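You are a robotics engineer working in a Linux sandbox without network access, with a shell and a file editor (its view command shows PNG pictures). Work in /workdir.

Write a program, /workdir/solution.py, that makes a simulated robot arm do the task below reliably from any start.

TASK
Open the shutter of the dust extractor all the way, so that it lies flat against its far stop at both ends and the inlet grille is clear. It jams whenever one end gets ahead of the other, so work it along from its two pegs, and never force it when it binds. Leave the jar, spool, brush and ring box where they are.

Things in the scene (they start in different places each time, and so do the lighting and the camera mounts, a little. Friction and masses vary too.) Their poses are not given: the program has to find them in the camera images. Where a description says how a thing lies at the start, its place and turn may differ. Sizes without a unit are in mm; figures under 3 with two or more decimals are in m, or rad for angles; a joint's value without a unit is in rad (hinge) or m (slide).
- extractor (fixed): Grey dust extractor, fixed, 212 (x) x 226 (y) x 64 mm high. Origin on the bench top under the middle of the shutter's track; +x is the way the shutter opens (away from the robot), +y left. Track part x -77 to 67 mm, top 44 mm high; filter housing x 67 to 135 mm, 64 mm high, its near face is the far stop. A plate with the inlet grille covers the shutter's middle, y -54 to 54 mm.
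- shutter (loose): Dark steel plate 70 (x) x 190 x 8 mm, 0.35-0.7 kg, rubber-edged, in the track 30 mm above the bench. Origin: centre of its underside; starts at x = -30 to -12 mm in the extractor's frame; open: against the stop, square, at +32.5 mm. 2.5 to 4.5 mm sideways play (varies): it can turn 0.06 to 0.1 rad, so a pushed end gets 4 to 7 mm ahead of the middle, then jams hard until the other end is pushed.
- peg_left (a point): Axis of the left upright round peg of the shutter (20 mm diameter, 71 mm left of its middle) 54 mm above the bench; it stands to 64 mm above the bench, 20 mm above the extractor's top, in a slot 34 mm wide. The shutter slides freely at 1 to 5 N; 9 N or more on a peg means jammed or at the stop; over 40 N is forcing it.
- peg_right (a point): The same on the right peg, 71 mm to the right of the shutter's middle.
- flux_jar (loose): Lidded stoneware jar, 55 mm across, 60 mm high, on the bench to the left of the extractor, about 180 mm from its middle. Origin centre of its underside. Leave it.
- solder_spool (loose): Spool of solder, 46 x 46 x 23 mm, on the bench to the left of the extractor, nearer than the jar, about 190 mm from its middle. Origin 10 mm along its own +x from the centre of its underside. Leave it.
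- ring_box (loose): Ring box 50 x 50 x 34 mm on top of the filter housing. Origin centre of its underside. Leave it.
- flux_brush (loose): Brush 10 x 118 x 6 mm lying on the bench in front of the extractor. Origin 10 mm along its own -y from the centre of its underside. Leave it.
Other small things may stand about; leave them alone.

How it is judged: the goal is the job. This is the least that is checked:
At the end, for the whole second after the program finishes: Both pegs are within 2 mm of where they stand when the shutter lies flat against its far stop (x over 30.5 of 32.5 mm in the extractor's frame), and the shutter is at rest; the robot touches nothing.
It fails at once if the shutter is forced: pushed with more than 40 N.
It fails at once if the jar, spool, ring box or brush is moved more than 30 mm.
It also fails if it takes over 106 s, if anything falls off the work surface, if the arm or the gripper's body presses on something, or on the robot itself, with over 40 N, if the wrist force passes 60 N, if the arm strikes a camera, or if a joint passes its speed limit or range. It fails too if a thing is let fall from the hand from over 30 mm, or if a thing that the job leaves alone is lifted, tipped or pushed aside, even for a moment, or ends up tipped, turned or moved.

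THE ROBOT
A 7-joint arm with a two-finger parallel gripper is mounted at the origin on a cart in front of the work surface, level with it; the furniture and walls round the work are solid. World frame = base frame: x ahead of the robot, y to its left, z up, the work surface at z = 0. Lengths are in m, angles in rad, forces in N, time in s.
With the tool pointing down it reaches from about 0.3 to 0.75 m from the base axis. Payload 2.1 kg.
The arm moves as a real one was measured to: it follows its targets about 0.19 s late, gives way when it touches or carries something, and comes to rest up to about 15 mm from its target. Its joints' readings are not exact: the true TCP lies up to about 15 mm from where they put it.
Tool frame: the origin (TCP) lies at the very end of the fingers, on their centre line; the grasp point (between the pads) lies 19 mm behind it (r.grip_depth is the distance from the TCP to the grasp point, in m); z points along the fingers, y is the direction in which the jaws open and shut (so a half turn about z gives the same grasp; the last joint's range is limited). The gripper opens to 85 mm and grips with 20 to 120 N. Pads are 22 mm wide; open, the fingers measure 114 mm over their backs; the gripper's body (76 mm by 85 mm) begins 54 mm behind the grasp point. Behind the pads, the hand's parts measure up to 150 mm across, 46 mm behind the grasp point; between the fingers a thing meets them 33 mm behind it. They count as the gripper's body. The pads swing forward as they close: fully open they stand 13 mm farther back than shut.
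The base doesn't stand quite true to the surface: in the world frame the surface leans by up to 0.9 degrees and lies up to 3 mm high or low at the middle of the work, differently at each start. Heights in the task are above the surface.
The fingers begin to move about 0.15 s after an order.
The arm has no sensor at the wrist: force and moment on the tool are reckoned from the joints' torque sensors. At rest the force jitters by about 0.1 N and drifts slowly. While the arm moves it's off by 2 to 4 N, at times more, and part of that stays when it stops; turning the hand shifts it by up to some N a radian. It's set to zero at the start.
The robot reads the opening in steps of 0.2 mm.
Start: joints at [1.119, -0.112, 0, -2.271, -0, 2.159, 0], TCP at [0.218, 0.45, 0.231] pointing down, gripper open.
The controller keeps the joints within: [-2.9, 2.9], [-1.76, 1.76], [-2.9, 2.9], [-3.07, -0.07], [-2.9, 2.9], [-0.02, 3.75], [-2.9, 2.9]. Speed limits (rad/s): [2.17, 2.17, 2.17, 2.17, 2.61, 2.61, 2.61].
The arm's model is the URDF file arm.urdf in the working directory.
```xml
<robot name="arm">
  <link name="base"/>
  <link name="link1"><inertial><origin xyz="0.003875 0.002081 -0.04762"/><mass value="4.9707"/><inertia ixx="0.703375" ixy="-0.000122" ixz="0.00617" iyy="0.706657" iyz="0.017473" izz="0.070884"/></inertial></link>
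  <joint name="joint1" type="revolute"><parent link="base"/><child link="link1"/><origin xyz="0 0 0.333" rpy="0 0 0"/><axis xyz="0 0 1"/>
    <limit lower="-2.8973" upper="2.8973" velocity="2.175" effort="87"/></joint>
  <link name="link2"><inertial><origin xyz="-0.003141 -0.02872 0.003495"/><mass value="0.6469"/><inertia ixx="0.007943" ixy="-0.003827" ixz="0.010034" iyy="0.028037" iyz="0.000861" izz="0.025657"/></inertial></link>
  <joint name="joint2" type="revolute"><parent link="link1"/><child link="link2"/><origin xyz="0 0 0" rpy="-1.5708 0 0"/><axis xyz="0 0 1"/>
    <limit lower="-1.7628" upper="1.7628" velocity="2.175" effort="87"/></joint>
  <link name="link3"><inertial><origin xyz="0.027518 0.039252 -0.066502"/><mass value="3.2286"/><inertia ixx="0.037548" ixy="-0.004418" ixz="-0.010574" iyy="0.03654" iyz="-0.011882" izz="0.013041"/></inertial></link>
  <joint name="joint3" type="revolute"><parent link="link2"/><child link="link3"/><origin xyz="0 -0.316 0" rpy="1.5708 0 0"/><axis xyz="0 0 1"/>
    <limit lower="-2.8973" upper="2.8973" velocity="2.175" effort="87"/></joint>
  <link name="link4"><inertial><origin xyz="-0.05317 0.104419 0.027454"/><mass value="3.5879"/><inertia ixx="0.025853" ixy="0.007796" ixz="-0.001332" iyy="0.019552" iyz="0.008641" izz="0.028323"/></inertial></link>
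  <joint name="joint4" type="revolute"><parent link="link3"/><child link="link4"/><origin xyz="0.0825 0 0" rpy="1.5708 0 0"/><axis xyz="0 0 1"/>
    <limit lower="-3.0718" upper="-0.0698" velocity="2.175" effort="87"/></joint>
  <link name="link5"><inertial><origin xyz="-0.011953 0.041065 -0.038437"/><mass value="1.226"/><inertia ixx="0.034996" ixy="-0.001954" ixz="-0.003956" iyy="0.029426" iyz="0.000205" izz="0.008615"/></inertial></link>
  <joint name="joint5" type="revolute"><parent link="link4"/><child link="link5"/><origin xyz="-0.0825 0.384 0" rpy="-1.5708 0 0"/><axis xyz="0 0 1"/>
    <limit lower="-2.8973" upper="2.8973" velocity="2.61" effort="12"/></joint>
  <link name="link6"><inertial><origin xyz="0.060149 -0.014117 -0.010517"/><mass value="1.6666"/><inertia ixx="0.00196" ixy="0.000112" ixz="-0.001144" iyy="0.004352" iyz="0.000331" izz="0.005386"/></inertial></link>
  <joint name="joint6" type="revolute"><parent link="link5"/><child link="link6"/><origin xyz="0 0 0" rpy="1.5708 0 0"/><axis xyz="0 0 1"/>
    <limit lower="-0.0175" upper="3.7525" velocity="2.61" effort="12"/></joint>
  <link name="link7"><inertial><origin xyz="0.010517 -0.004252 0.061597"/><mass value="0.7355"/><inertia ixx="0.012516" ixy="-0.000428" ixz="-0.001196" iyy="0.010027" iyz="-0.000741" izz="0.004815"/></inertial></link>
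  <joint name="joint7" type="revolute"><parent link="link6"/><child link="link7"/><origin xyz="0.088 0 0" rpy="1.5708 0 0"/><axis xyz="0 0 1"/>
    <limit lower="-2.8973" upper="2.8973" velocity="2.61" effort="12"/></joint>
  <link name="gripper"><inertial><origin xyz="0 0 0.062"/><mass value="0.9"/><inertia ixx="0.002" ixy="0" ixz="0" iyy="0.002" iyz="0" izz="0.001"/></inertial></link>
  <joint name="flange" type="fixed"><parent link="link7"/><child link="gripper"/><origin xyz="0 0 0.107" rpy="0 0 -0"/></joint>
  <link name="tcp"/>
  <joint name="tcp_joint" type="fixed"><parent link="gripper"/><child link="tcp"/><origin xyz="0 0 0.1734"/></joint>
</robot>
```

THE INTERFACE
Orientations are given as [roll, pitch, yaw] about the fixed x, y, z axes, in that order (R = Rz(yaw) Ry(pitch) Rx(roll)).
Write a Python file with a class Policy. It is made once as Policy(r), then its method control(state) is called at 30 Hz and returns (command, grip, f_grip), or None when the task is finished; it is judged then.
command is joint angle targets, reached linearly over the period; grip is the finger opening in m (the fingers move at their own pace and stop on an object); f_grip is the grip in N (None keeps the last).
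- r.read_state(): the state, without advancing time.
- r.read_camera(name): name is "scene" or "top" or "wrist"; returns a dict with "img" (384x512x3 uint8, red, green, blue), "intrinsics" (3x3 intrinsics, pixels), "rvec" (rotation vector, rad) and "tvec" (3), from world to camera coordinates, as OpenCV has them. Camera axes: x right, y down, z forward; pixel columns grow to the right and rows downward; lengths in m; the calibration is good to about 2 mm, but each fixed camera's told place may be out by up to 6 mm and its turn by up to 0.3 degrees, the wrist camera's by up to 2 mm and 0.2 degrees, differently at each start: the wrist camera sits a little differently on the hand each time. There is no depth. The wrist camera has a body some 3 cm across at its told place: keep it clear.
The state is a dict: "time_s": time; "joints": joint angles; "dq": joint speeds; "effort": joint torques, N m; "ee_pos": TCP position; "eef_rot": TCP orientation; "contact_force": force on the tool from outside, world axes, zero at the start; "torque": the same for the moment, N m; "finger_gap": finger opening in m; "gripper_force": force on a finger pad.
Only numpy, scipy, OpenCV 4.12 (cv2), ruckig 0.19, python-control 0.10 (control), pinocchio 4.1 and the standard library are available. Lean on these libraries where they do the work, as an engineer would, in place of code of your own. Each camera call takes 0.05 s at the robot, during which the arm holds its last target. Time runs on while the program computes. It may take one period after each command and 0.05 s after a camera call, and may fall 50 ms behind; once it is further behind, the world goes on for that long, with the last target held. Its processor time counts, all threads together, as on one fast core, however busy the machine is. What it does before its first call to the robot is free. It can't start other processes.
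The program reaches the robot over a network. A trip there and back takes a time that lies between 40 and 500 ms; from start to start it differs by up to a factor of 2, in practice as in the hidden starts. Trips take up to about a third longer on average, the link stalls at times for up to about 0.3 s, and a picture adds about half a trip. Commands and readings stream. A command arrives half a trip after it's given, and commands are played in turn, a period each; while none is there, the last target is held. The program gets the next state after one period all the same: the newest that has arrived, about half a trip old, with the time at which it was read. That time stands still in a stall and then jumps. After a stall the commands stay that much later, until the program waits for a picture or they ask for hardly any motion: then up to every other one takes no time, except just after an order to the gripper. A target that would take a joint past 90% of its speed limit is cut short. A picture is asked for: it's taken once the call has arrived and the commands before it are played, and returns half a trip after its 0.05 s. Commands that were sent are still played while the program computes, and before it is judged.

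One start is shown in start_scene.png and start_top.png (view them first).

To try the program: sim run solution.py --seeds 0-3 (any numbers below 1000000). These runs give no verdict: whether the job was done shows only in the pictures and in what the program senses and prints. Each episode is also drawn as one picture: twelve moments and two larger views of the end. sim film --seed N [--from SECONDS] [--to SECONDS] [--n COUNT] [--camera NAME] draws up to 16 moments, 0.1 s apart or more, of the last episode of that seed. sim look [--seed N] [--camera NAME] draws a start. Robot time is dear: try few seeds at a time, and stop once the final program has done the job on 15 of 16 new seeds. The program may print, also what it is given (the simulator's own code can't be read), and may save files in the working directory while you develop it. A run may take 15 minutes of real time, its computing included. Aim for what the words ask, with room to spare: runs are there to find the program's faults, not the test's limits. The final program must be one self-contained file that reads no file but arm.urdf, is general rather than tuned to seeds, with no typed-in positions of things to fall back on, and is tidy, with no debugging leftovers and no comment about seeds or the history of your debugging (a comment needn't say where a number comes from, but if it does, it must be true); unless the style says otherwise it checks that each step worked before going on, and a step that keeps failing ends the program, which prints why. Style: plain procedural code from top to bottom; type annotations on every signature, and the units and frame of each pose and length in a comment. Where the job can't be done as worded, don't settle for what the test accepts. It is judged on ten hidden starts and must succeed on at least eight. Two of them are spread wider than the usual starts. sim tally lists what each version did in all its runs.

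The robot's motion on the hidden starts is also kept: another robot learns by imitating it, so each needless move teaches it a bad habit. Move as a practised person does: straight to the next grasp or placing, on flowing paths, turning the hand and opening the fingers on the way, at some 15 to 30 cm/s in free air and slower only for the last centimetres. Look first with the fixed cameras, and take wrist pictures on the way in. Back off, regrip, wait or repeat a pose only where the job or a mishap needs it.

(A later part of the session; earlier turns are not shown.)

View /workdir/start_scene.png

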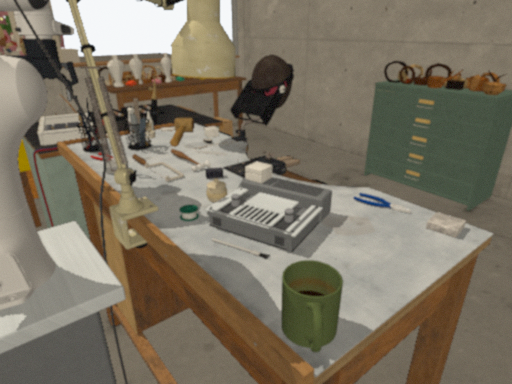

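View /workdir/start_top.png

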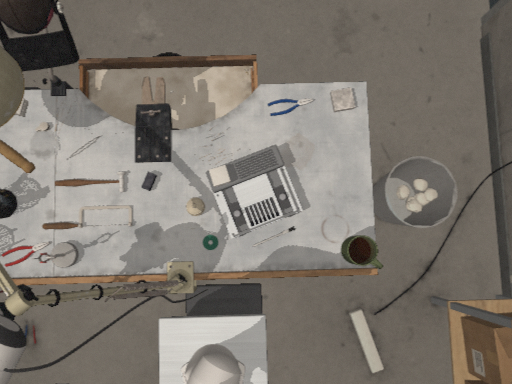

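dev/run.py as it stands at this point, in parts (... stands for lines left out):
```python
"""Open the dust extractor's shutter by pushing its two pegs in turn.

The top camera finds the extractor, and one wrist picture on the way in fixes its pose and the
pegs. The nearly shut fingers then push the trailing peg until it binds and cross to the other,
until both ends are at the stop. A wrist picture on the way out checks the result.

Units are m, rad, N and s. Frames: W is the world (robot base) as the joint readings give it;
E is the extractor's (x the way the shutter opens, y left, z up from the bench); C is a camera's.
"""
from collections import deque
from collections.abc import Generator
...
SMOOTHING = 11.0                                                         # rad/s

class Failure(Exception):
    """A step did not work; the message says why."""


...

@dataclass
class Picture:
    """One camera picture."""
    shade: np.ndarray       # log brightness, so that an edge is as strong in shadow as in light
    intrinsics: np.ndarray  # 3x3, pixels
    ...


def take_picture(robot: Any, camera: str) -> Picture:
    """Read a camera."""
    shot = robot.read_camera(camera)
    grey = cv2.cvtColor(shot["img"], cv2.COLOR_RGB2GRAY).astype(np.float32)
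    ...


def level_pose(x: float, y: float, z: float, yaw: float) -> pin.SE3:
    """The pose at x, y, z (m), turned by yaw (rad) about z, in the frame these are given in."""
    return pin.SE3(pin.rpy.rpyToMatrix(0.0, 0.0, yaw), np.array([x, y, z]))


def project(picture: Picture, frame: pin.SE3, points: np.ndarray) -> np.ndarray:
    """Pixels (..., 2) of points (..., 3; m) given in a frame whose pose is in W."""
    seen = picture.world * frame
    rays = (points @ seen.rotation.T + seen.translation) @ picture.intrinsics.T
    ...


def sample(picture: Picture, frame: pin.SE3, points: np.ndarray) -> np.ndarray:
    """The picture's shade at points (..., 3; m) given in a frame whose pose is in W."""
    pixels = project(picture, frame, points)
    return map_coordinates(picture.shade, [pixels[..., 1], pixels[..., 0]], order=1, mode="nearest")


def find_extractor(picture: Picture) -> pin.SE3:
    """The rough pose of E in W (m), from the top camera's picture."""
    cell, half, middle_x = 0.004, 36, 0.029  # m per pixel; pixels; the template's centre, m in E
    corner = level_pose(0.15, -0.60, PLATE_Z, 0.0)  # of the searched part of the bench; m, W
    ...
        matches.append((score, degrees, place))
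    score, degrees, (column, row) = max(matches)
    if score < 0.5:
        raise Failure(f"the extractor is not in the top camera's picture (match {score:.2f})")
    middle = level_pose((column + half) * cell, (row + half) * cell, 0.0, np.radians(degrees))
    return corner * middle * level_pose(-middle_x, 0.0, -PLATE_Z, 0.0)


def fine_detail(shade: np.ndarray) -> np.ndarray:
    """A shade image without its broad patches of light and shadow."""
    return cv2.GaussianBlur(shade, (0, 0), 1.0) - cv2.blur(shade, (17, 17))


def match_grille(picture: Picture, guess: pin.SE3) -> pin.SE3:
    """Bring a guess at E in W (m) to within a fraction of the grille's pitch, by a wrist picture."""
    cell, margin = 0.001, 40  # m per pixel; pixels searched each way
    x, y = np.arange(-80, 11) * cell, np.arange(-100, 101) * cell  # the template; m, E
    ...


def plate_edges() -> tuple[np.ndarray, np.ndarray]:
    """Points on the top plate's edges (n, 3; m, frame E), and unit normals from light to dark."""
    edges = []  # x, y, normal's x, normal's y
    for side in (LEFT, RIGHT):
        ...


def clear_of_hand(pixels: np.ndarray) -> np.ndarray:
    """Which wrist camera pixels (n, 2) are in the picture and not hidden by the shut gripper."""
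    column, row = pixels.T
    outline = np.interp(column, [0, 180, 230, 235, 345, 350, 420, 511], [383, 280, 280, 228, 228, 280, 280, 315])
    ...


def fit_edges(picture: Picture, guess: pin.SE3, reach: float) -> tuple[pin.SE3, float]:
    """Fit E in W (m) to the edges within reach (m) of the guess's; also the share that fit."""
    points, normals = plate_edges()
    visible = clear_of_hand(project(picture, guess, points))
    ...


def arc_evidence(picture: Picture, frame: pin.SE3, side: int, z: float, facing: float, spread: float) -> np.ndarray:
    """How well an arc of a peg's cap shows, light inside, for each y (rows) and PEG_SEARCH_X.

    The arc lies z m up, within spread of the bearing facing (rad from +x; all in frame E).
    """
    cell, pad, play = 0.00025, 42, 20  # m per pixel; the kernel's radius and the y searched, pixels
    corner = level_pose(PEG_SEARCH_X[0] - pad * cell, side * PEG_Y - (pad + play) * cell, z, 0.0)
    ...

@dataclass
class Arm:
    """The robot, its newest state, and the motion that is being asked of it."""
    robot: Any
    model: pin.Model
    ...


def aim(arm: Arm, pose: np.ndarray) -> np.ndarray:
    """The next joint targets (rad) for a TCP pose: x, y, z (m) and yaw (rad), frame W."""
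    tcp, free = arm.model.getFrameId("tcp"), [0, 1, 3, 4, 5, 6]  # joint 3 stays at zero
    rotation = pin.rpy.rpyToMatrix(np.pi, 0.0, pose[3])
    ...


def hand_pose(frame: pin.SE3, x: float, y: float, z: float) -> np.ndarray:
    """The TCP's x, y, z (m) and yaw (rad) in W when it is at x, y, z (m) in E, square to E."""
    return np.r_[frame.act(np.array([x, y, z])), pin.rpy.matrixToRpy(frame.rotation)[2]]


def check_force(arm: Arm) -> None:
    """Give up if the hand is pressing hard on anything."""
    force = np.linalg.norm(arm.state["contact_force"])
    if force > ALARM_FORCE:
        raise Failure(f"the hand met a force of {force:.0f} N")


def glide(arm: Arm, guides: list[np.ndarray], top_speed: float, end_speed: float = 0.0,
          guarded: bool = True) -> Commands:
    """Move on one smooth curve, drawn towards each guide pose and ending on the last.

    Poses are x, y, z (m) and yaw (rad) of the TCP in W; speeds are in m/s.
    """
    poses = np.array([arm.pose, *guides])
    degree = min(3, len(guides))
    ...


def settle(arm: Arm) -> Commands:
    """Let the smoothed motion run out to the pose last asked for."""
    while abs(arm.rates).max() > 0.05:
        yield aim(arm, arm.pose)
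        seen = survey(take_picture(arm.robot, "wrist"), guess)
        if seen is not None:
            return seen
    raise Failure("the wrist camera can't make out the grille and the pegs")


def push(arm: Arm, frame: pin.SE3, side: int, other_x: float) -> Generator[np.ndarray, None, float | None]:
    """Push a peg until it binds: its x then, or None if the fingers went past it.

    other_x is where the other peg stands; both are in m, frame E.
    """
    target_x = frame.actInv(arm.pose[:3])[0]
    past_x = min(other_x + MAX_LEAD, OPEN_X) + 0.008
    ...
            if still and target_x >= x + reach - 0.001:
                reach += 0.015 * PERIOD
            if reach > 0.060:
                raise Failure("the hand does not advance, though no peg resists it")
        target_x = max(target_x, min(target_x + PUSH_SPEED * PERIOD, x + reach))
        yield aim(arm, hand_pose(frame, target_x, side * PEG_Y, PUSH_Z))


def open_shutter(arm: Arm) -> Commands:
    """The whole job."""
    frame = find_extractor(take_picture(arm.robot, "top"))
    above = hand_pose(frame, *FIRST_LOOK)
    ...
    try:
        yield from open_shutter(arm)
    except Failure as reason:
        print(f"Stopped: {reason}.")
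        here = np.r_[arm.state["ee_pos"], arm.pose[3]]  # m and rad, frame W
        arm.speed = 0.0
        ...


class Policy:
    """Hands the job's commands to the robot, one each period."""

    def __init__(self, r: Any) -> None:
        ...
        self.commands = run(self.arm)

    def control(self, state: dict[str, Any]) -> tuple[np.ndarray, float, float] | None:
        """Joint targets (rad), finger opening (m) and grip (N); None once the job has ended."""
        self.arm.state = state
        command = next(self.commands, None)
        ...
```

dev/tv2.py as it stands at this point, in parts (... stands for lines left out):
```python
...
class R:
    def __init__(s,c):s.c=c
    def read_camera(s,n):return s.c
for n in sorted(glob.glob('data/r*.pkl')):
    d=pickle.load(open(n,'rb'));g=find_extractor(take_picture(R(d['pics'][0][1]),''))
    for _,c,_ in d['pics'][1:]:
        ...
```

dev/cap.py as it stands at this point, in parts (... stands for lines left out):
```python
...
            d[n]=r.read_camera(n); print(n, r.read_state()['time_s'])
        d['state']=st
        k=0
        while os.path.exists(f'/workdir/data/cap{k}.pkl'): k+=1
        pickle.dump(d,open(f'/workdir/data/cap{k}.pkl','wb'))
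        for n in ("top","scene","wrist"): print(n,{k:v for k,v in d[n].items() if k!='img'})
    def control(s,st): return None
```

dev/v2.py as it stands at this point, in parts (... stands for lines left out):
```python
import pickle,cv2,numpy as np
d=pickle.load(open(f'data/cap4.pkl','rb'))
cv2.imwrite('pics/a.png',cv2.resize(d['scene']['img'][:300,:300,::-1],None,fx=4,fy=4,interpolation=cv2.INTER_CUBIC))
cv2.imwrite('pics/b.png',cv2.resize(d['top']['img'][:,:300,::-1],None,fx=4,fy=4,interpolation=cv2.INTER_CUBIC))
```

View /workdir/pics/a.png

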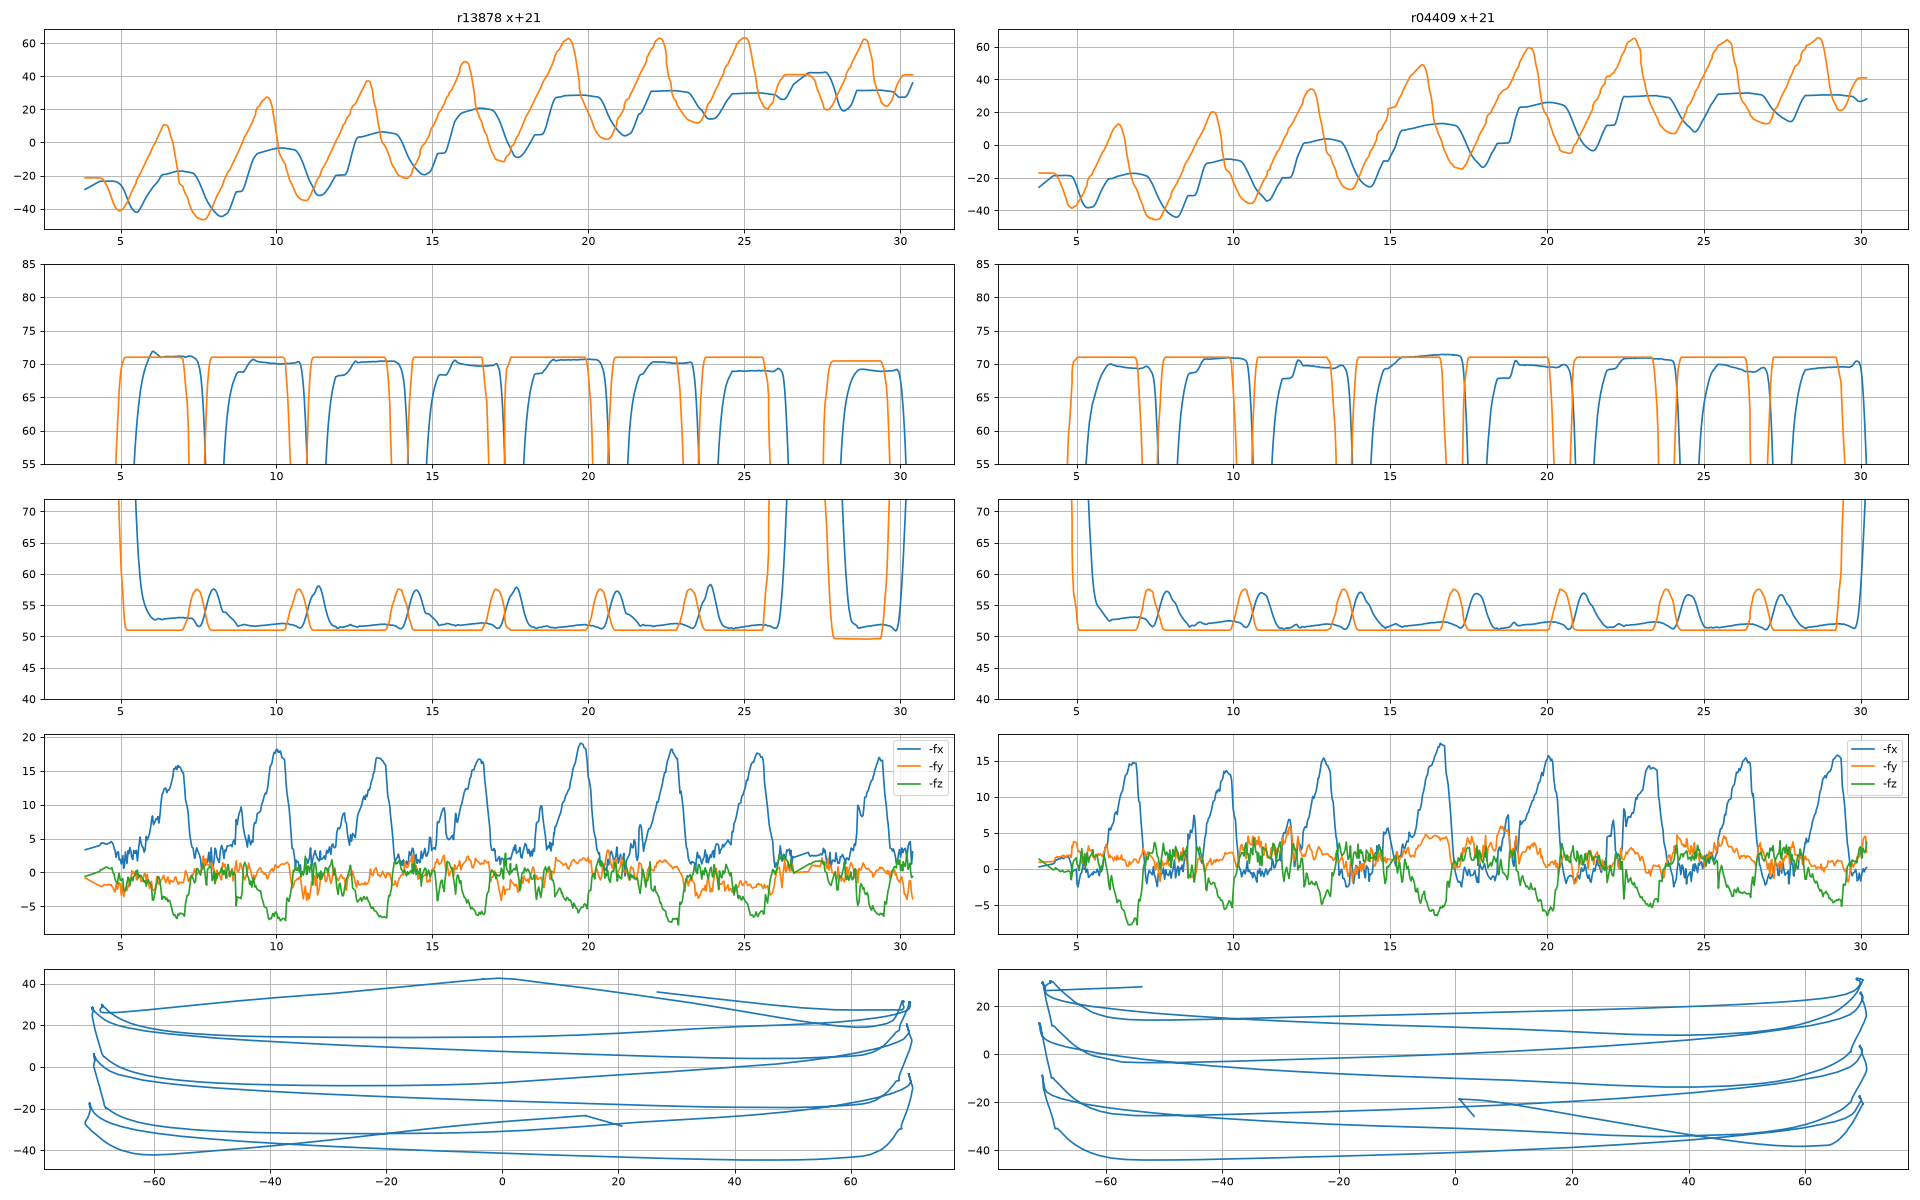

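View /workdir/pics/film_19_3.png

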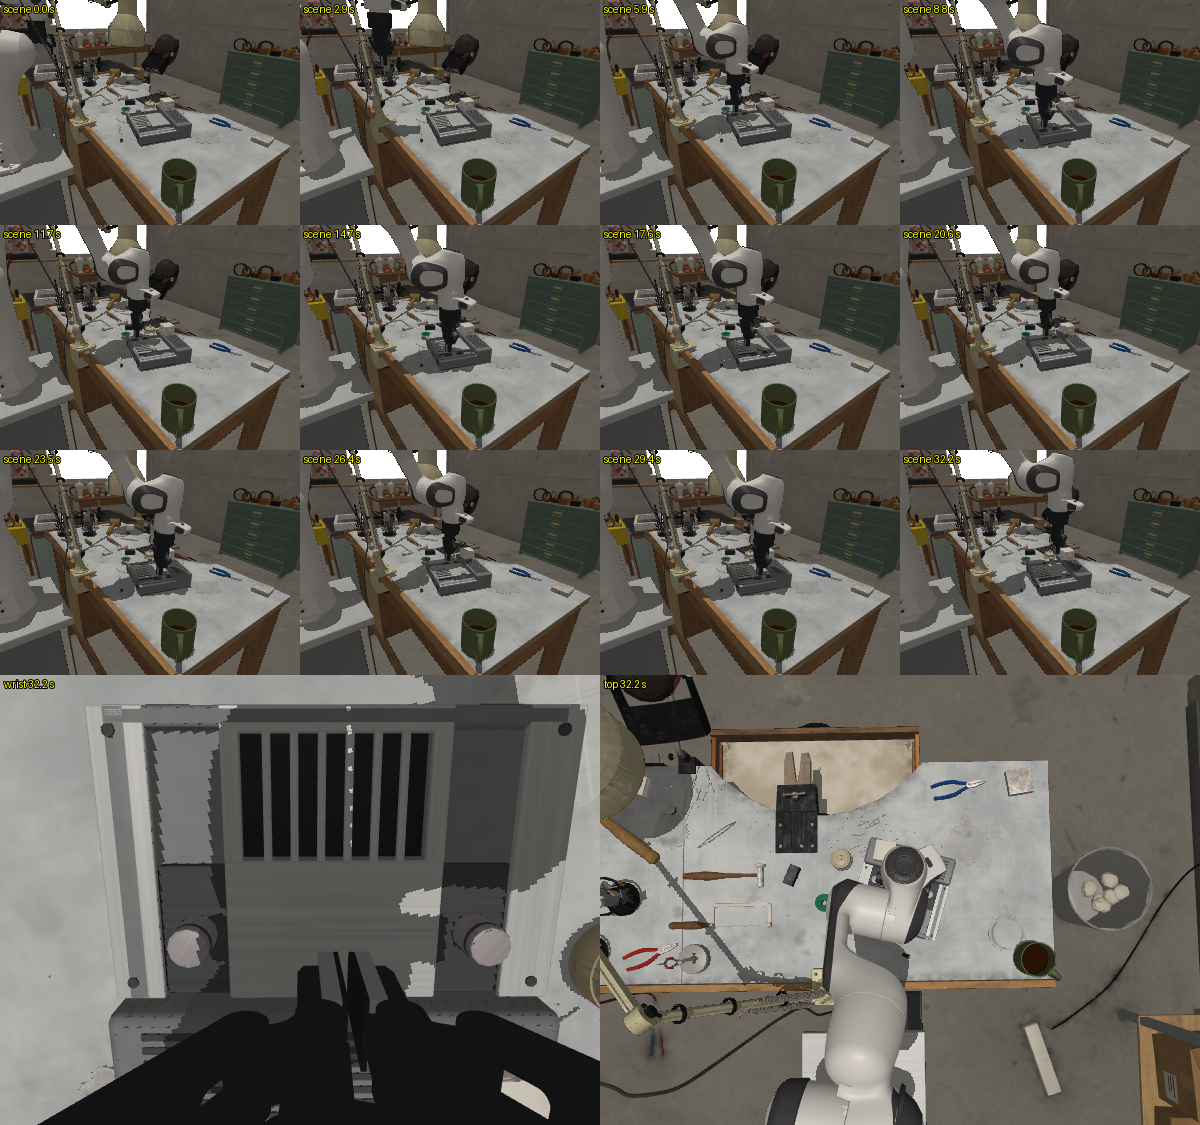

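```bash
cd /workdir; cat > solution.py <<'E'
"""Open the dust extractor's shutter by pushing its two pegs in turn.

The top camera finds the extractor, and one wrist picture on the way in fixes its pose and the
pegs. The nearly shut fingers then push the trailing peg until it binds and cross to the other,
until both ends are at the stop. A wrist picture on the way out checks the result.

Units are m, rad, N and s. Frames: W is the world (robot base) as the joint readings give it;
E is the extractor's (x the way the shutter opens, y left, z up from the bench); C is a camera's.
"""
from collections import deque
from collections.abc import Generator
from dataclasses import dataclass
from operator import itemgetter
from typing import Any

import cv2
import numpy as np
import pinocchio as pin
import ruckig
from scipy.interpolate import BSpline
from scipy.ndimage import map_coordinates
from scipy.optimize import least_squares

# The extractor; m, frame E.
PLATE_Z = 0.044                      # top of the grille plate and the rails
PLATE_X = (-0.0695, 0.0675)          # the far end meets the filter housing
PLATE_HALF_WIDTH = 0.054
GRILLE_X = (-0.0649, -0.0060)
GRILLE_HALF_WIDTH = 0.0446
BAR_Y = 0.0129 * np.arange(-2.5, 3)  # middles of the grille's six bars
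BAR_HALF_WIDTH = 0.0021
RAIL_Y = 0.088                       # inner edge of a rail
SHUTTER_Z = (0.030, 0.038)           # underside and top
SHUTTER_HALF_LENGTH = 0.035          # along x
PEG_Y = 0.071
CAP_RADIUS = 0.0095                  # of a peg's light top
CAP_Z = (0.0595, 0.064)              # a dark groove runs under the cap
PEG_SEARCH_X = np.arange(-168, 145) * 0.00025  # the whole of a peg's travel
OPEN_X = 0.0325                      # a peg's axis when the shutter lies against its stop
OPEN_TOLERANCE = 0.0012              # a peg seen this near to OPEN_X is at the stop
MAX_LEAD = 0.0145                    # the most that one peg can be ahead of the other
LEFT, RIGHT = 1, -1                  # sign of a peg's y

# Where the TCP goes; m, frame E unless noted.
FIRST_LOOK = (-0.030, 0.0, 0.140)
LAST_LOOK = (0.020, 0.0, 0.115)
PUSH_Z = 0.051                       # between the plate and the top of the pegs
CROSS_Z = 0.058                      # on the way from one peg to the other
PEG_AHEAD = 0.022                    # from the TCP to the axis of the peg it pushes
STANDOFF = 0.005                     # left between fingers and peg when a stroke begins
TUCK = ((-0.08, 0.17, 0.32), (0.33, -0.04, 0.33))  # frame W; bend the way in round the bench lamp

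# Speeds, forces and limits.
PERIOD = 1 / 30                      # s
TRAVEL_SPEED = 0.30                  # m/s
CROSS_SPEED = 0.25                   # m/s
PUSH_SPEED = 0.04                    # m/s
FINGER_GAP = 0.004                   # m; widens the pushing face and leaves a notch for the peg
GRIP_FORCE = 20.0                    # N
BIND_FORCE = 9.0                     # N; a peg that stands still under this is jammed or at the stop
FREEING_FORCE = 18.0                 # N; the same for a trailing peg, whose push must undo a jam
ALARM_FORCE = 34.0                   # N
MAX_STROKES = 12                     # in one round
MAX_ROUNDS = 3                       # each ends with a look

# The arm's servo, fitted to logged motion: springs and dampers at the joints and at the TCP.
JOINT_STIFFNESS = np.diag([56.0, 42.0, 70.0, 35.0, 49.0, 35.0, 14.0])  # N m/rad
JOINT_DAMPING = np.diag([5.2, 7.8, 6.5, 6.5, 3.9, 2.6, 1.3])           # N m s/rad
TCP_STIFFNESS = np.diag([274.0] * 3 + [3.1] * 3)                       # N/m, N m/rad
TCP_DAMPING = np.diag([29.0] * 3 + [0.5] * 3)                          # N s/m, N m s/rad
JOINT_FRICTION = np.array([0.84, 0.86, 0.72, 0.78, 0.70, 0.87, 0.27])  # N m
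JOINT_BIAS = np.array([-0.32, -0.94, 0.0, 0.53, 0.0, 0.0, -0.03])      # N m

SMOOTHING = 11.0                     # rad/s; bandwidth of the filter on the asked motion


class Failure(Exception):
    """A step did not work; the message says why."""


# ---------------------------------------------------------------- seeing

@dataclass
class Picture:
    """One camera picture."""
    shade: np.ndarray       # log brightness, so that an edge is as strong in shadow as in light
    intrinsics: np.ndarray  # 3x3, pixels
    world: pin.SE3          # W in C; m


def take_picture(robot: Any, camera: str) -> Picture:
    """Read a camera."""
    shot = robot.read_camera(camera)
    grey = cv2.cvtColor(shot["img"], cv2.COLOR_RGB2GRAY).astype(np.float32)
    world = pin.SE3(pin.exp3(np.asarray(shot["rvec"], float)), np.asarray(shot["tvec"], float))
    return Picture(np.log(grey + 20.0), np.asarray(shot["intrinsics"], float), world)


def level_pose(x: float, y: float, z: float, yaw: float) -> pin.SE3:
    """The pose at x, y, z (m), turned by yaw (rad) about z, in the frame these are given in."""
    return pin.SE3(pin.rpy.rpyToMatrix(0.0, 0.0, yaw), np.array([x, y, z]))


def project(picture: Picture, frame: pin.SE3, points: np.ndarray) -> np.ndarray:
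    """Pixels (..., 2) of points (..., 3; m) given in a frame whose pose is in W."""
    seen = picture.world * frame  # m, frame C
    rays = (points @ seen.rotation.T + seen.translation) @ picture.intrinsics.T
    return rays[..., :2] / rays[..., 2:]


def sample(picture: Picture, frame: pin.SE3, points: np.ndarray) -> np.ndarray:
    """The picture's shade at points (..., 3; m) given in a frame whose pose is in W."""
    pixels = project(picture, frame, points)
    return map_coordinates(picture.shade, [pixels[..., 1], pixels[..., 0]], order=1, mode="nearest")


def plan_view(picture: Picture, corner: pin.SE3, cell: float, size: tuple[int, int]) -> np.ndarray:
    """The xy plane of corner (m, frame W) seen square on: columns along x, cell m per pixel."""
    seen = picture.world * corner  # m, frame C
    homography = picture.intrinsics @ np.c_[seen.rotation[:, :2] * cell, seen.translation]
    return cv2.warpPerspective(picture.shade, homography, size, borderMode=cv2.BORDER_REPLICATE,
                               flags=cv2.INTER_LINEAR | cv2.WARP_INVERSE_MAP)


def sketch(x: np.ndarray, y: np.ndarray) -> np.ndarray:
    """The extractor's rough shade from above, on a light bench; all lengths in m, frame E."""
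    peg_slots = abs(abs(y) - PEG_Y) < RAIL_Y - PEG_Y
    grille = (GRILLE_X[0] < x) & (x < GRILLE_X[1]) & (abs(y) < GRILLE_HALF_WIDTH)
    between_bars = abs(y[..., None] - BAR_Y).min(axis=-1) > BAR_HALF_WIDTH
    brightness = np.full(x.shape, 0.85, np.float32)
    brightness[(PLATE_X[1] < x) & (x < 0.135) & (abs(y) < 0.113)] = 0.5    # filter housing
    brightness[(abs(x - 0.101) < 0.025) & (abs(y - 0.075) < 0.025)] = 0.9  # ring box
    brightness[peg_slots & (PLATE_X[0] < x) & (x < PLATE_X[1])] = 0.5
    brightness[peg_slots & (abs(x + 0.021) < SHUTTER_HALF_LENGTH)] = 0.35  # shutter, still shut
    brightness[grille & between_bars] = 0.35
    return np.log(brightness)


def find_extractor(picture: Picture) -> pin.SE3:
    """The rough pose of E in W (m), from the top camera's picture."""
    cell, half, middle_x = 0.004, 36, 0.029  # m per pixel; pixels; the template's centre, m in E
    corner = level_pose(0.15, -0.65, PLATE_Z, 0.0)  # of the searched part of the bench; m, frame W
    bench = plan_view(picture, corner, cell, (190, 270))
    axis = np.arange(-4 * half, 4 * half + 1) * cell / 4  # m from the template's centre
    upright = cv2.GaussianBlur(sketch(*np.meshgrid(axis + middle_x, axis)), (0, 0), 2.5)[::4, ::4]
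    matches = []
    for degrees in range(-60, 61, 3):
        turn = cv2.getRotationMatrix2D((half, half), -degrees, 1.0)
        template = cv2.warpAffine(upright, turn, upright.shape, borderMode=cv2.BORDER_REPLICATE)
        _, score, _, place = cv2.minMaxLoc(cv2.matchTemplate(bench, template, cv2.TM_CCOEFF_NORMED))
        matches.append((score, degrees, place))
    score, degrees, (column, row) = max(matches)
    if score < 0.45:
        raise Failure(f"the extractor is not in the top camera's picture (match {score:.2f})")
    middle = corner * level_pose((column + half) * cell, (row + half) * cell, 0.0, np.radians(degrees))  # m, W
    return middle * level_pose(-middle_x, 0.0, -PLATE_Z, 0.0)


def fine_detail(shade: np.ndarray) -> np.ndarray:
    """A shade image without its broad patches of light and shadow."""
    return cv2.GaussianBlur(shade, (0, 0), 1.0) - cv2.blur(shade, (17, 17))


def match_grille(picture: Picture, guess: pin.SE3) -> pin.SE3:
    """Bring a guess at E in W (m) to within a fraction of the grille's pitch, by a wrist picture."""
    cell, margin = 0.001, 40  # m per pixel; pixels searched each way
    x, y = np.arange(-80, 11) * cell, np.arange(-100, 101) * cell  # the template; m, frame E
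    template = fine_detail(sketch(*np.meshgrid(x, y)))
    size = (len(x) + 2 * margin, len(y) + 2 * margin)
    corner = level_pose(x[0] - margin * cell, y[0] - margin * cell, PLATE_Z, 0.0)  # m, frame E
    matches = []
    for rise in (-0.016, -0.008, 0.0, 0.008, 0.016):  # m
        for yaw in (-0.07, -0.035, 0.0, 0.035, 0.07):  # rad
            frame = guess * level_pose(0.0, 0.0, rise, yaw)  # m, frame W
            view = fine_detail(plan_view(picture, frame * corner, cell, size))
            _, score, _, (column, row) = cv2.minMaxLoc(cv2.matchTemplate(view, template, cv2.TM_CCOEFF_NORMED))
            matches.append((score, frame * level_pose((column - margin) * cell, (row - margin) * cell, 0.0, 0.0)))
    return max(matches, key=itemgetter(0))[1]


def plate_edges() -> tuple[np.ndarray, np.ndarray]:
    """Points on the top plate's edges (n, 3; m, frame E), and unit normals from light to dark."""
    edges = []  # x and y (m, frame E), then the normal's x and y
    for side in (LEFT, RIGHT):
        for x in np.linspace(-0.062, 0.060, 24):
            edges.append((x, side * PLATE_HALF_WIDTH, 0, side))
        for y in (0.030, 0.035, 0.040, 0.045, 0.050, 0.091, 0.094):
            edges.append((PLATE_X[1], side * y, 1, 0))
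        for y in np.linspace(0.004, 0.050, 8):
            edges.append((PLATE_X[0], side * y, -1, 0))
        for bar_y in BAR_Y:
            for x in np.linspace(GRILLE_X[0] + 0.005, GRILLE_X[1] - 0.005, 6):
                edges.append((x, bar_y + side * BAR_HALF_WIDTH, 0, side))
            edges.append((GRILLE_X[0], bar_y + side * 0.005, 1, 0))
            edges.append((GRILLE_X[1], bar_y + side * 0.005, -1, 0))
    table = np.array(edges)
    return np.c_[table[:, :2], np.full(len(table), PLATE_Z)], np.c_[table[:, 2:], np.zeros(len(table))]


def clear_of_hand(pixels: np.ndarray) -> np.ndarray:
    """Which wrist camera pixels (n, 2) are in the picture and not hidden by the shut gripper."""
    column, row = pixels.T
    outline = np.interp(column, [0, 180, 230, 235, 345, 350, 420, 511], [383, 280, 280, 228, 228, 280, 280, 315])
    return (row > 4) & (row < outline) & (column > 4) & (column < 507)


def edge_misfit(twist: np.ndarray, picture: Picture, frame: pin.SE3, points: np.ndarray,
                pixels: np.ndarray, pixel_normals: np.ndarray) -> np.ndarray:
    """Pixels by which points (m, E) miss their edges once E (m, in W) moves by twist (m and rad, E)."""
    return ((project(picture, frame * pin.exp6(twist), points) - pixels) * pixel_normals).sum(axis=1)


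def fit_edges(picture: Picture, guess: pin.SE3, reach: float) -> tuple[pin.SE3, float]:
    """Fit E in W (m) to the edges within reach (m) of the guess's; also the share that fit."""
    points, normals = plate_edges()  # m, frame E, like all lengths below
    visible = clear_of_hand(project(picture, guess, points))
    points, normals = points[visible], normals[visible]
    offsets = np.arange(-reach, reach, 0.0001)
    across = points[:, None] + offsets[:, None] * normals[:, None]
    half_step = 0.0006 * normals[:, None]
    drop = sample(picture, guess, across - half_step) - sample(picture, guess, across + half_step)
    found = drop.max(axis=1) > 0.08
    if found.sum() < 60:
        return guess, 0.0
    points, normals = points[found], normals[found]
    pixels = project(picture, guess, points + offsets[drop[found].argmax(axis=1), None] * normals)
    along = project(picture, guess, points + np.cross(normals, [0, 0, 0.001])) - project(picture, guess, points)
    pixel_normals = along[:, ::-1] * [1, -1] / np.linalg.norm(along, axis=1, keepdims=True)
    fit = least_squares(edge_misfit, np.zeros(6), args=(picture, guess, points, pixels, pixel_normals),
                        loss="cauchy", f_scale=0.6, x_scale=[1, 1, 3, 30, 30, 10], max_nfev=15)
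    return guess * pin.exp6(fit.x), float((abs(fit.fun) < 1.0).sum() / visible.sum())


def arc_evidence(picture: Picture, frame: pin.SE3, side: int, z: float, facing: float) -> np.ndarray:
    """How well an arc of a peg's cap shows, light inside, for each y (rows) and PEG_SEARCH_X.

    frame is E in W (m); the arc lies at height z (m) and about the bearing facing (rad), frame E.
    """
    cell, pad, play = 0.00025, 42, 20  # m per pixel; the kernel's radius and the y searched, pixels
    corner = level_pose(PEG_SEARCH_X[0] - pad * cell, side * PEG_Y - (pad + play) * cell, z, 0.0)  # m, E
    view = plan_view(picture, frame * corner, cell, (len(PEG_SEARCH_X) + 2 * pad, 2 * (pad + play) + 1))
    slope_y, slope_x = np.gradient(cv2.GaussianBlur(view, (0, 0), 1.5))
    steepness = np.hypot(slope_x, slope_y) + 0.015
    x, y = np.meshgrid(*[np.arange(-pad, pad + 1) * cell] * 2)  # m from the peg's axis
    bearing = np.arctan2(y, x)
    arc = np.exp(-0.5 * ((np.hypot(x, y) - CAP_RADIUS) / cell) ** 2) * (np.cos(bearing - facing) > 0.36)
    return sum(cv2.matchTemplate(slope / steepness, np.float32(-outward * arc / arc.sum()), cv2.TM_CCORR)
               for slope, outward in ((slope_x, np.cos(bearing)), (slope_y, np.sin(bearing))))


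def peg_evidence(picture: Picture, frame: pin.SE3, side: int) -> np.ndarray:
    """For each of PEG_SEARCH_X, how well a wrist picture shows that peg (up to 1); frame is E in W (m)."""
    # The camera looks from behind and from between the pegs. It sees the far rim of the cap
    # against the dark shutter, and on the near side the groove under the cap.
    rim = arc_evidence(picture, frame, side, CAP_Z[1], 0.0)
    groove = arc_evidence(picture, frame, side, CAP_Z[0], -side * 2.3)
    # The shutter's lower near edge and upper far edge show in the peg's slot; m, frame E.
    x, y = np.meshgrid(PEG_SEARCH_X, side * (PEG_Y + np.linspace(-0.010, 0.010, 11)))
    edges = np.zeros(len(PEG_SEARCH_X))
    for outward, z in zip((-1, 1), SHUTTER_Z):
        outside, inside = (sample(picture, frame, np.dstack([x + outward * distance, y, np.full(x.shape, z)]))
                           for distance in (SHUTTER_HALF_LENGTH + 0.001, SHUTTER_HALF_LENGTH - 0.001))
        edges += np.tanh((outside - inside) / 0.3).mean(axis=0) / 2
    return 0.4 * (rim + groove).max(axis=0) + 0.2 * edges


def survey(picture: Picture, guess: pin.SE3) -> tuple[pin.SE3, dict[int, float]] | None:
    """E in W (m) and each peg's x (m, frame E) from a wrist picture; None if either is in doubt."""
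    frame = match_grille(picture, guess)
    for reach in (0.004, 0.002, 0.0012):  # m
        frame, share = fit_edges(picture, frame, reach)
    left, right = (peg_evidence(picture, frame, side) for side in (LEFT, RIGHT))
    possible = abs(PEG_SEARCH_X[:, None] - PEG_SEARCH_X) < MAX_LEAD + 0.002  # m
    i, j = np.unravel_index(np.argmax((left[:, None] + right) * possible), possible.shape)
    if share < 0.7 or min(left[i], right[j]) < 0.3:
        return None
    return frame, {LEFT: float(PEG_SEARCH_X[i]), RIGHT: float(PEG_SEARCH_X[j])}


# ---------------------------------------------------------------- moving

Commands = Generator[np.ndarray, None, None]  # joint targets (rad), one each period


@dataclass
class Arm:
    """The robot, its newest state, and the motion that is being asked of it."""
    robot: Any
    model: pin.Model
    data: pin.Data
    state: dict[str, Any]
    pose: np.ndarray    # asked of the TCP, pointing down: x, y, z (m) and yaw (rad), frame W
    goal: np.ndarray    # the joints that give that pose; rad
    joints: np.ndarray  # those joints, smoothed; rad
    rates: np.ndarray   # of the smoothed joints; rad/s
    drag: np.ndarray    # share of each joint's friction to be overcome, -1 to 1
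    speed: float        # along the path where the last move ended; m/s


def aim(arm: Arm, pose: np.ndarray) -> np.ndarray:
    """The next joint targets (rad) for a TCP pose: x, y, z (m) and yaw (rad), frame W."""
    tcp, free = arm.model.getFrameId("tcp"), [0, 1, 3, 4, 5, 6]  # joint 3 stays as it starts
    rotation = pin.rpy.rpyToMatrix(np.pi, 0.0, pose[3])
    for _ in range(3):
        jacobian = pin.computeFrameJacobian(arm.model, arm.data, arm.goal, tcp, pin.LOCAL_WORLD_ALIGNED)
        reached = arm.data.oMf[tcp]  # m, frame W
        error = np.r_[pose[:3] - reached.translation, pin.log3(rotation @ reached.rotation.T)]
        arm.goal[free] += np.linalg.solve(jacobian[:, free], error)
    arm.pose = pose

    acceleration = (SMOOTHING ** 2 * (arm.goal - arm.joints - PERIOD * arm.rates)
                    - 2 * SMOOTHING * arm.rates) / (1 + SMOOTHING * PERIOD)  # rad/s^2
    arm.rates += acceleration * PERIOD
    arm.joints += arm.rates * PERIOD
    arm.drag = np.clip(arm.drag + arm.rates * PERIOD / 0.003, -1.0, 1.0)  # builds up over 0.003 rad

    # The servo is soft: set its targets off by as much as it needs to make the motion's torque.
    stiffness = JOINT_STIFFNESS + jacobian.T @ TCP_STIFFNESS @ jacobian
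    damping = JOINT_DAMPING + jacobian.T @ TCP_DAMPING @ jacobian
    torque = (pin.crba(arm.model, arm.data, arm.joints) @ acceleration + damping @ arm.rates
              + JOINT_FRICTION * arm.drag + JOINT_BIAS)
    return arm.joints + np.linalg.solve(stiffness, torque)


def hand_pose(frame: pin.SE3, x: float, y: float, z: float) -> np.ndarray:
    """The TCP's x, y, z (m) and yaw (rad) in W when it is at x, y, z (m) in E, square to E."""
    return np.r_[frame.act(np.array([x, y, z])), pin.rpy.matrixToRpy(frame.rotation)[2]]


def hand_x(arm: Arm, frame: pin.SE3) -> float:
    """The TCP's x (m, frame E) as last read; frame is E in W (m)."""
    return float(frame.actInv(np.asarray(arm.state["ee_pos"]))[0])


def check_force(arm: Arm) -> None:
    """Give up if the hand is pressing hard on anything."""
    force = np.linalg.norm(arm.state["contact_force"])  # N
    if force > ALARM_FORCE:
        raise Failure(f"the hand met a force of {force:.0f} N")


def glide(arm: Arm, guides: list[np.ndarray], top_speed: float, end_speed: float = 0.0,
          guarded: bool = True) -> Commands:
    """Move on one smooth curve, drawn towards each guide pose and ending on the last.

    Poses are x, y, z (m) and yaw (rad) of the TCP, frame W; speeds are in m/s.
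    """
    poses = np.array([arm.pose, *guides])
    degree = min(3, len(guides))
    knots = np.r_[np.zeros(degree), np.linspace(0, 1, len(poses) - degree + 1), np.ones(degree)]
    curve, places = BSpline(knots, poses, degree), np.linspace(0, 1, 1000)
    lengths = np.r_[0, np.cumsum(np.linalg.norm(np.diff(curve(places)[:, :3], axis=0), axis=1))]  # m

    request, timing = ruckig.InputParameter(1), ruckig.Trajectory(1)  # m along the curve, and s
    request.current_velocity, request.target_velocity = [arm.speed], [end_speed]
    request.target_position = [lengths[-1]]
    request.max_velocity, request.max_acceleration, request.max_jerk = [top_speed], [0.7], [6.0]
    ruckig.Ruckig(1).calculate(request, timing)
    for time in np.linspace(0, timing.duration, int(np.ceil(timing.duration / PERIOD)) + 1)[1:]:
        if guarded:
            check_force(arm)
        yield aim(arm, curve(np.interp(timing.at_time(time)[0][0], lengths, places)))
    arm.speed = end_speed


def settle(arm: Arm) -> Commands:
    """Let the smoothed motion run out to the pose last asked for."""
    while abs(arm.rates).max() > 0.05:  # rad/s
        yield aim(arm, arm.pose)


# ---------------------------------------------------------------- the job

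def look(arm: Arm, guess: pin.SE3, place: tuple[float, float, float]
         ) -> Generator[np.ndarray, None, tuple[pin.SE3, dict[int, float]]]:
    """Survey from place (m, frame E), where the TCP now is: E in W (m), and the pegs' x (m, E)."""
    x, y, z = place
    for shift in (0.0, 0.02, -0.02):  # m
        if shift:  # the last picture was in doubt; from here the hand's shadow falls elsewhere
            yield from glide(arm, [hand_pose(guess, x + 0.01, y + shift, z + 0.02)], CROSS_SPEED)
        yield from settle(arm)
        seen = survey(take_picture(arm.robot, "wrist"), guess)
        if seen is not None:
            return seen
    raise Failure("the wrist camera can't make out the grille and the pegs")


def push(arm: Arm, frame: pin.SE3, side: int, other_x: float) -> Generator[np.ndarray, None, float | None]:
    """Push a peg until it binds: its x then, or None if the fingers went past it.

    frame is E in W (m); other_x is where the other peg stands. All lengths are in m, frame E.
    """
    target_x = frame.actInv(arm.pose[:3])[0]
    past_x = min(other_x + MAX_LEAD, OPEN_X) + 0.008
    reach = 0.030  # how far the target may run ahead of the hand: this caps the force, whatever the delay
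    idle: list[float] = []  # force readings from before the touch; N
    track: deque[tuple[float, float]] = deque(maxlen=6)  # time (s) and the peg's x
    arm.speed = 0.0  # the stroke ends at rest
    while True:
        check_force(arm)
        x = hand_x(arm, frame)
        peg_x = x + PEG_AHEAD
        force = -float(frame.rotation[:, 0] @ arm.state["contact_force"])  # N
        if not track or arm.state["time_s"] > track[-1][0]:
            track.append((arm.state["time_s"], peg_x))
        (then, x_then), (now, x_now) = track[0], track[-1]
        if len(idle) < 14:
            idle.append(force)
        elif peg_x > past_x:
            return None
        elif len(track) == track.maxlen and abs(x_now - x_then) < 0.3 * PUSH_SPEED * (now - then):
            trailing = peg_x < other_x - 0.006
            if force - np.median(idle) > (FREEING_FORCE if trailing else BIND_FORCE):
                return peg_x
            if target_x > x + reach - 0.001:
                reach += 0.015 * PERIOD
            if reach > 0.065:
                raise Failure("the hand does not advance, though no peg resists it")
        target_x = max(target_x, min(target_x + PUSH_SPEED * PERIOD, x + reach))
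        yield aim(arm, hand_pose(frame, target_x, side * PEG_Y, PUSH_Z))


def work_along(arm: Arm, frame: pin.SE3, seen_pegs: dict[int, float]) -> Commands:
    """Come down, push the pegs in turn while that gets them further, and rise to LAST_LOOK.

    frame is E in W (m). The pegs' x and all lengths below are in m, frame E.
    """
    pegs = dict(seen_pegs)
    side = LEFT if pegs[LEFT] < pegs[RIGHT] else RIGHT
    x, y = pegs[side] - PEG_AHEAD - STANDOFF, side * PEG_Y
    yield from glide(arm, [hand_pose(frame, x - 0.008, y, 0.100),
                           hand_pose(frame, x - 0.008, y, PUSH_Z),
                           hand_pose(frame, x, y, PUSH_Z)], CROSS_SPEED, PUSH_SPEED)
    idle_strokes = 0
    for stroke in range(1, MAX_STROKES + 1):
        reached = yield from push(arm, frame, side, pegs[-side])
        x, y = hand_x(arm, frame), side * PEG_Y
        yield from glide(arm, [hand_pose(frame, x - 0.006, y, PUSH_Z)], CROSS_SPEED, PUSH_SPEED)  # let go
        if reached is None:
            print("The fingers missed a peg.")
            break
        gain, pegs[side] = reached - pegs[side], reached
        idle_strokes = idle_strokes + 1 if gain < 0.002 else 0
        # The first end to reach the stop gets there askew and a little short. The shutter is
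        # flat once a stroke finds its peg all but home, with the other one home too.
        flat = gain < 0.005 and min(pegs.values()) > OPEN_X - 0.006
        if flat or idle_strokes == 2 or stroke == MAX_STROKES:
            break
        # A jammed peg yields a little, so the other may lie further back than MAX_LEAD says.
        side = -side
        x_next = max(reached - MAX_LEAD - 0.003, pegs[side] - 0.004) - PEG_AHEAD - STANDOFF
        yield from glide(arm, [hand_pose(frame, x - 0.011, y, PUSH_Z),
                               hand_pose(frame, x_next - 0.005, 0.7 * y, CROSS_Z),
                               hand_pose(frame, x_next - 0.008, -0.7 * y, CROSS_Z),
                               hand_pose(frame, x_next - 0.008, -y, PUSH_Z),
                               hand_pose(frame, x_next, -y, PUSH_Z)], CROSS_SPEED, PUSH_SPEED)
    yield from glide(arm, [hand_pose(frame, x - 0.012, y, PUSH_Z),
                           hand_pose(frame, x - 0.012, 0.9 * y, 0.085),
                           hand_pose(frame, *LAST_LOOK)], CROSS_SPEED)


def open_shutter(arm: Arm) -> Commands:
    """The whole job."""
    frame = find_extractor(take_picture(arm.robot, "top"))  # E in W; m
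    above = hand_pose(frame, *FIRST_LOOK)  # m and rad, frame W
    yield from glide(arm, [np.r_[TUCK[0], arm.pose[3]],
                           np.r_[TUCK[1], 0.3 * arm.pose[3] + 0.7 * above[3]], above], TRAVEL_SPEED)
    frame, pegs = yield from look(arm, frame, FIRST_LOOK)
    for _ in range(MAX_ROUNDS):
        yield from work_along(arm, frame, pegs)
        frame, pegs = yield from look(arm, frame, LAST_LOOK)
        print(f"Pegs seen at {pegs[LEFT] * 1000:.2f} and {pegs[RIGHT] * 1000:.2f} of {OPEN_X * 1000:.1f} mm.")
        if min(pegs.values()) > OPEN_X - OPEN_TOLERANCE:
            print("The shutter is open.")
            return
    raise Failure(f"the shutter is still short of its stop after {MAX_ROUNDS} rounds of strokes")


def run(arm: Arm) -> Commands:
    """Do the job; if it fails, say why, stop pressing and lift the hand off the extractor."""
    try:
        yield from open_shutter(arm)
    except Failure as reason:
        print(f"Stopped: {reason}.")
        here = np.r_[arm.state["ee_pos"], arm.pose[3]]  # m and rad, frame W
        clear = np.r_[here[:2], max(here[2], LAST_LOOK[2]), here[3]]  # m and rad, frame W
        arm.speed = 0.0
        yield from glide(arm, [here, here, clear], CROSS_SPEED, guarded=False)
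        yield from settle(arm)


class Policy:
    """Hands the job's commands to the robot, one each period."""

    def __init__(self, r: Any) -> None:
        model = pin.buildModelFromUrdf("arm.urdf")
        state = r.read_state()
        joints = np.array(state["joints"], float)  # rad
        pose = np.r_[state["ee_pos"], state["eef_rot"][2]]  # m and rad, frame W
        self.arm = Arm(r, model, model.createData(), state, pose, goal=joints, joints=joints.copy(),
                       rates=np.zeros(7), drag=np.zeros(7), speed=0.0)
        self.commands = run(self.arm)

    def control(self, state: dict[str, Any]) -> tuple[np.ndarray, float, float] | None:
        """Joint targets (rad), finger opening (m) and grip (N); None once the job has ended."""
        self.arm.state = state
        command = next(self.commands, None)
        return None if command is None else (command, FINGER_GAP, GRIP_FORCE)
E
cat > dev/chk.py <<'E'
import sys;sys.path.insert(0,'dev');sys.path.insert(0,'.')
import pickle,glob,cv2,numpy as np,route,solution as S
class R:
    def __init__(s,c):s.c=c
    def read_camera(s,n):return s.c
for n in sorted(glob.glob('data/r*.pkl')):
    d=pickle.load(open(n,'rb'));Q=[l[1]['joints'] for l in d['log']]
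    c=np.array([route.clr(q,route.lamp) for q in Q]);mv=np.array([np.linalg.norm(q-Q[0])>.15 for q in Q])
    print(n,'lamp start %.3f min %.3f after leaving %.3f cable %.3f'%(c[0],c.min(),c[mv].min(),min(route.clr(q,route.cable) for q in Q[:150])))
# lamp fixed?  top match scores, also under extra noise / dim light / shifted guesses
T=[];rng=np.random.default_rng(0);mt=cv2.minMaxLoc
for k in range(8):
    c=pickle.load(open(f'data/cap{k}.pkl','rb'))['top'];p=S.take_picture(R(c),'');sc=[]
    def spy(m): r=mt(m);sc.append(m);return r
    cv2.minMaxLoc=spy;f=S.find_extractor(p);cv2.minMaxLoc=mt;m=np.max(sc,0);r,cc=np.unravel_index(m.argmax(),m.shape);b=m.max();m[max(0,r-15):r+15,max(0,cc-15):cc+15]=0
    print('top %.2f next %.2f'%(b,m.max()))
    im=c['img'].copy();U=S.project(p,S.pin.SE3.Identity(),np.array([[.255,.268,.485],[.258,.218,.381],[.251,.149,.241],[.316,.05,.026]]))
    for u in U:cv2.circle(im,tuple(u.round().astype(int)),1,(255,0,0),-1)
    T.append(cv2.resize(im[230:350,:220],None,fx=2,fy=2))
cv2.imwrite('pics/a.png',np.vstack([np.hstack(T[:4]),np.hstack(T[4:])])[:,:,::-1])
bad=0;N=0;W=0
for n in sorted(glob.glob('data/r*.pkl')):
    d=pickle.load(open(n,'rb'));F=S.pin.SE3(d['frames'][0])
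    for k in(1,-1):
        c=d['pics'][k][1];f0,p0=S.survey(S.take_picture(R(c),''),F)
        for i in range(10):
            im=np.clip(c['img']*rng.uniform(.45,1.4)+rng.normal(0,3,c['img'].shape),0,255).astype(np.uint8)
            g=F*S.level_pose(*rng.uniform(-.028,.028,2),rng.uniform(-.018,.018),rng.uniform(-.08,.08));r=S.survey(S.take_picture(R(dict(c,img=im)),''),g);N+=1
            if r is None:bad+=1
            elif np.linalg.norm(r[0].translation-f0.translation)>.001 or max(abs(r[1][s]-p0[s]) for s in(1,-1))>.0006:W+=1;print(n,k,r[0].translation-f0.translation,r[1],p0)
print(N,'none',bad,'wrong',W)
E
python3 dev/chk.py
cat solution.py > dev/run.py; cat >> dev/run.py <<'E'

_s=survey;_n=[0]
def survey(p,g):
    _n[0]+=1
    if _n[0]==1: print('inject: doubtful picture');return None
    r=_s(p,g)
    if _n[0]==2: print('inject: 18 mm too high');return r[0]*level_pose(0,0,.018,0),r[1]
    return r
E
sim run dev/run.py --seeds 5
```

View /workdir/pics/a.png

```text
data/r04409.pkl lamp start 0.005 min 0.005 after leaving 0.015 cable -0.022
data/r05084.pkl lamp start 0.005 min 0.005 after leaving 0.016 cable -0.022
data/r13878.pkl lamp start 0.005 min 0.005 after leaving 0.015 cable -0.022
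data/r42112.pkl lamp start 0.005 min 0.005 after leaving 0.015 cable -0.022
data/r79284.pkl lamp start 0.005 min 0.005 after leaving 0.015 cable -0.023
top 0.78 next 0.43
top 0.82 next 0.42
top 0.82 next 0.43
top 0.71 next 0.41
top 0.85 next 0.42
top 0.81 next 0.40
top 0.81 next 0.42
top 0.81 next 0.43
data/r79284.pkl 1 [0.00088044 0.0001327  0.00050661] {1: -0.02025, -1: -0.02075} {1: -0.02025, -1: -0.0205}
100 none 0 wrong 1
seed 5: ran (31.37 s)
  peaks (forces smoothed over 0.04 s; joint_speed as a share of its limit): {'wrist_N': 16.74, 'joint_speed': 0.61}
  printed:
    inject: doubtful picture
    inject: 18 mm too high
    The fingers missed a peg.
    Pegs seen at -12.00 and -12.50 of 32.5 mm.
    Pegs seen at 32.25 and 31.75 of 32.5 mm.
    The shutter is open.
seed 5 drawn, picture: /workdir/pics/film_20_5.png
1 run
```

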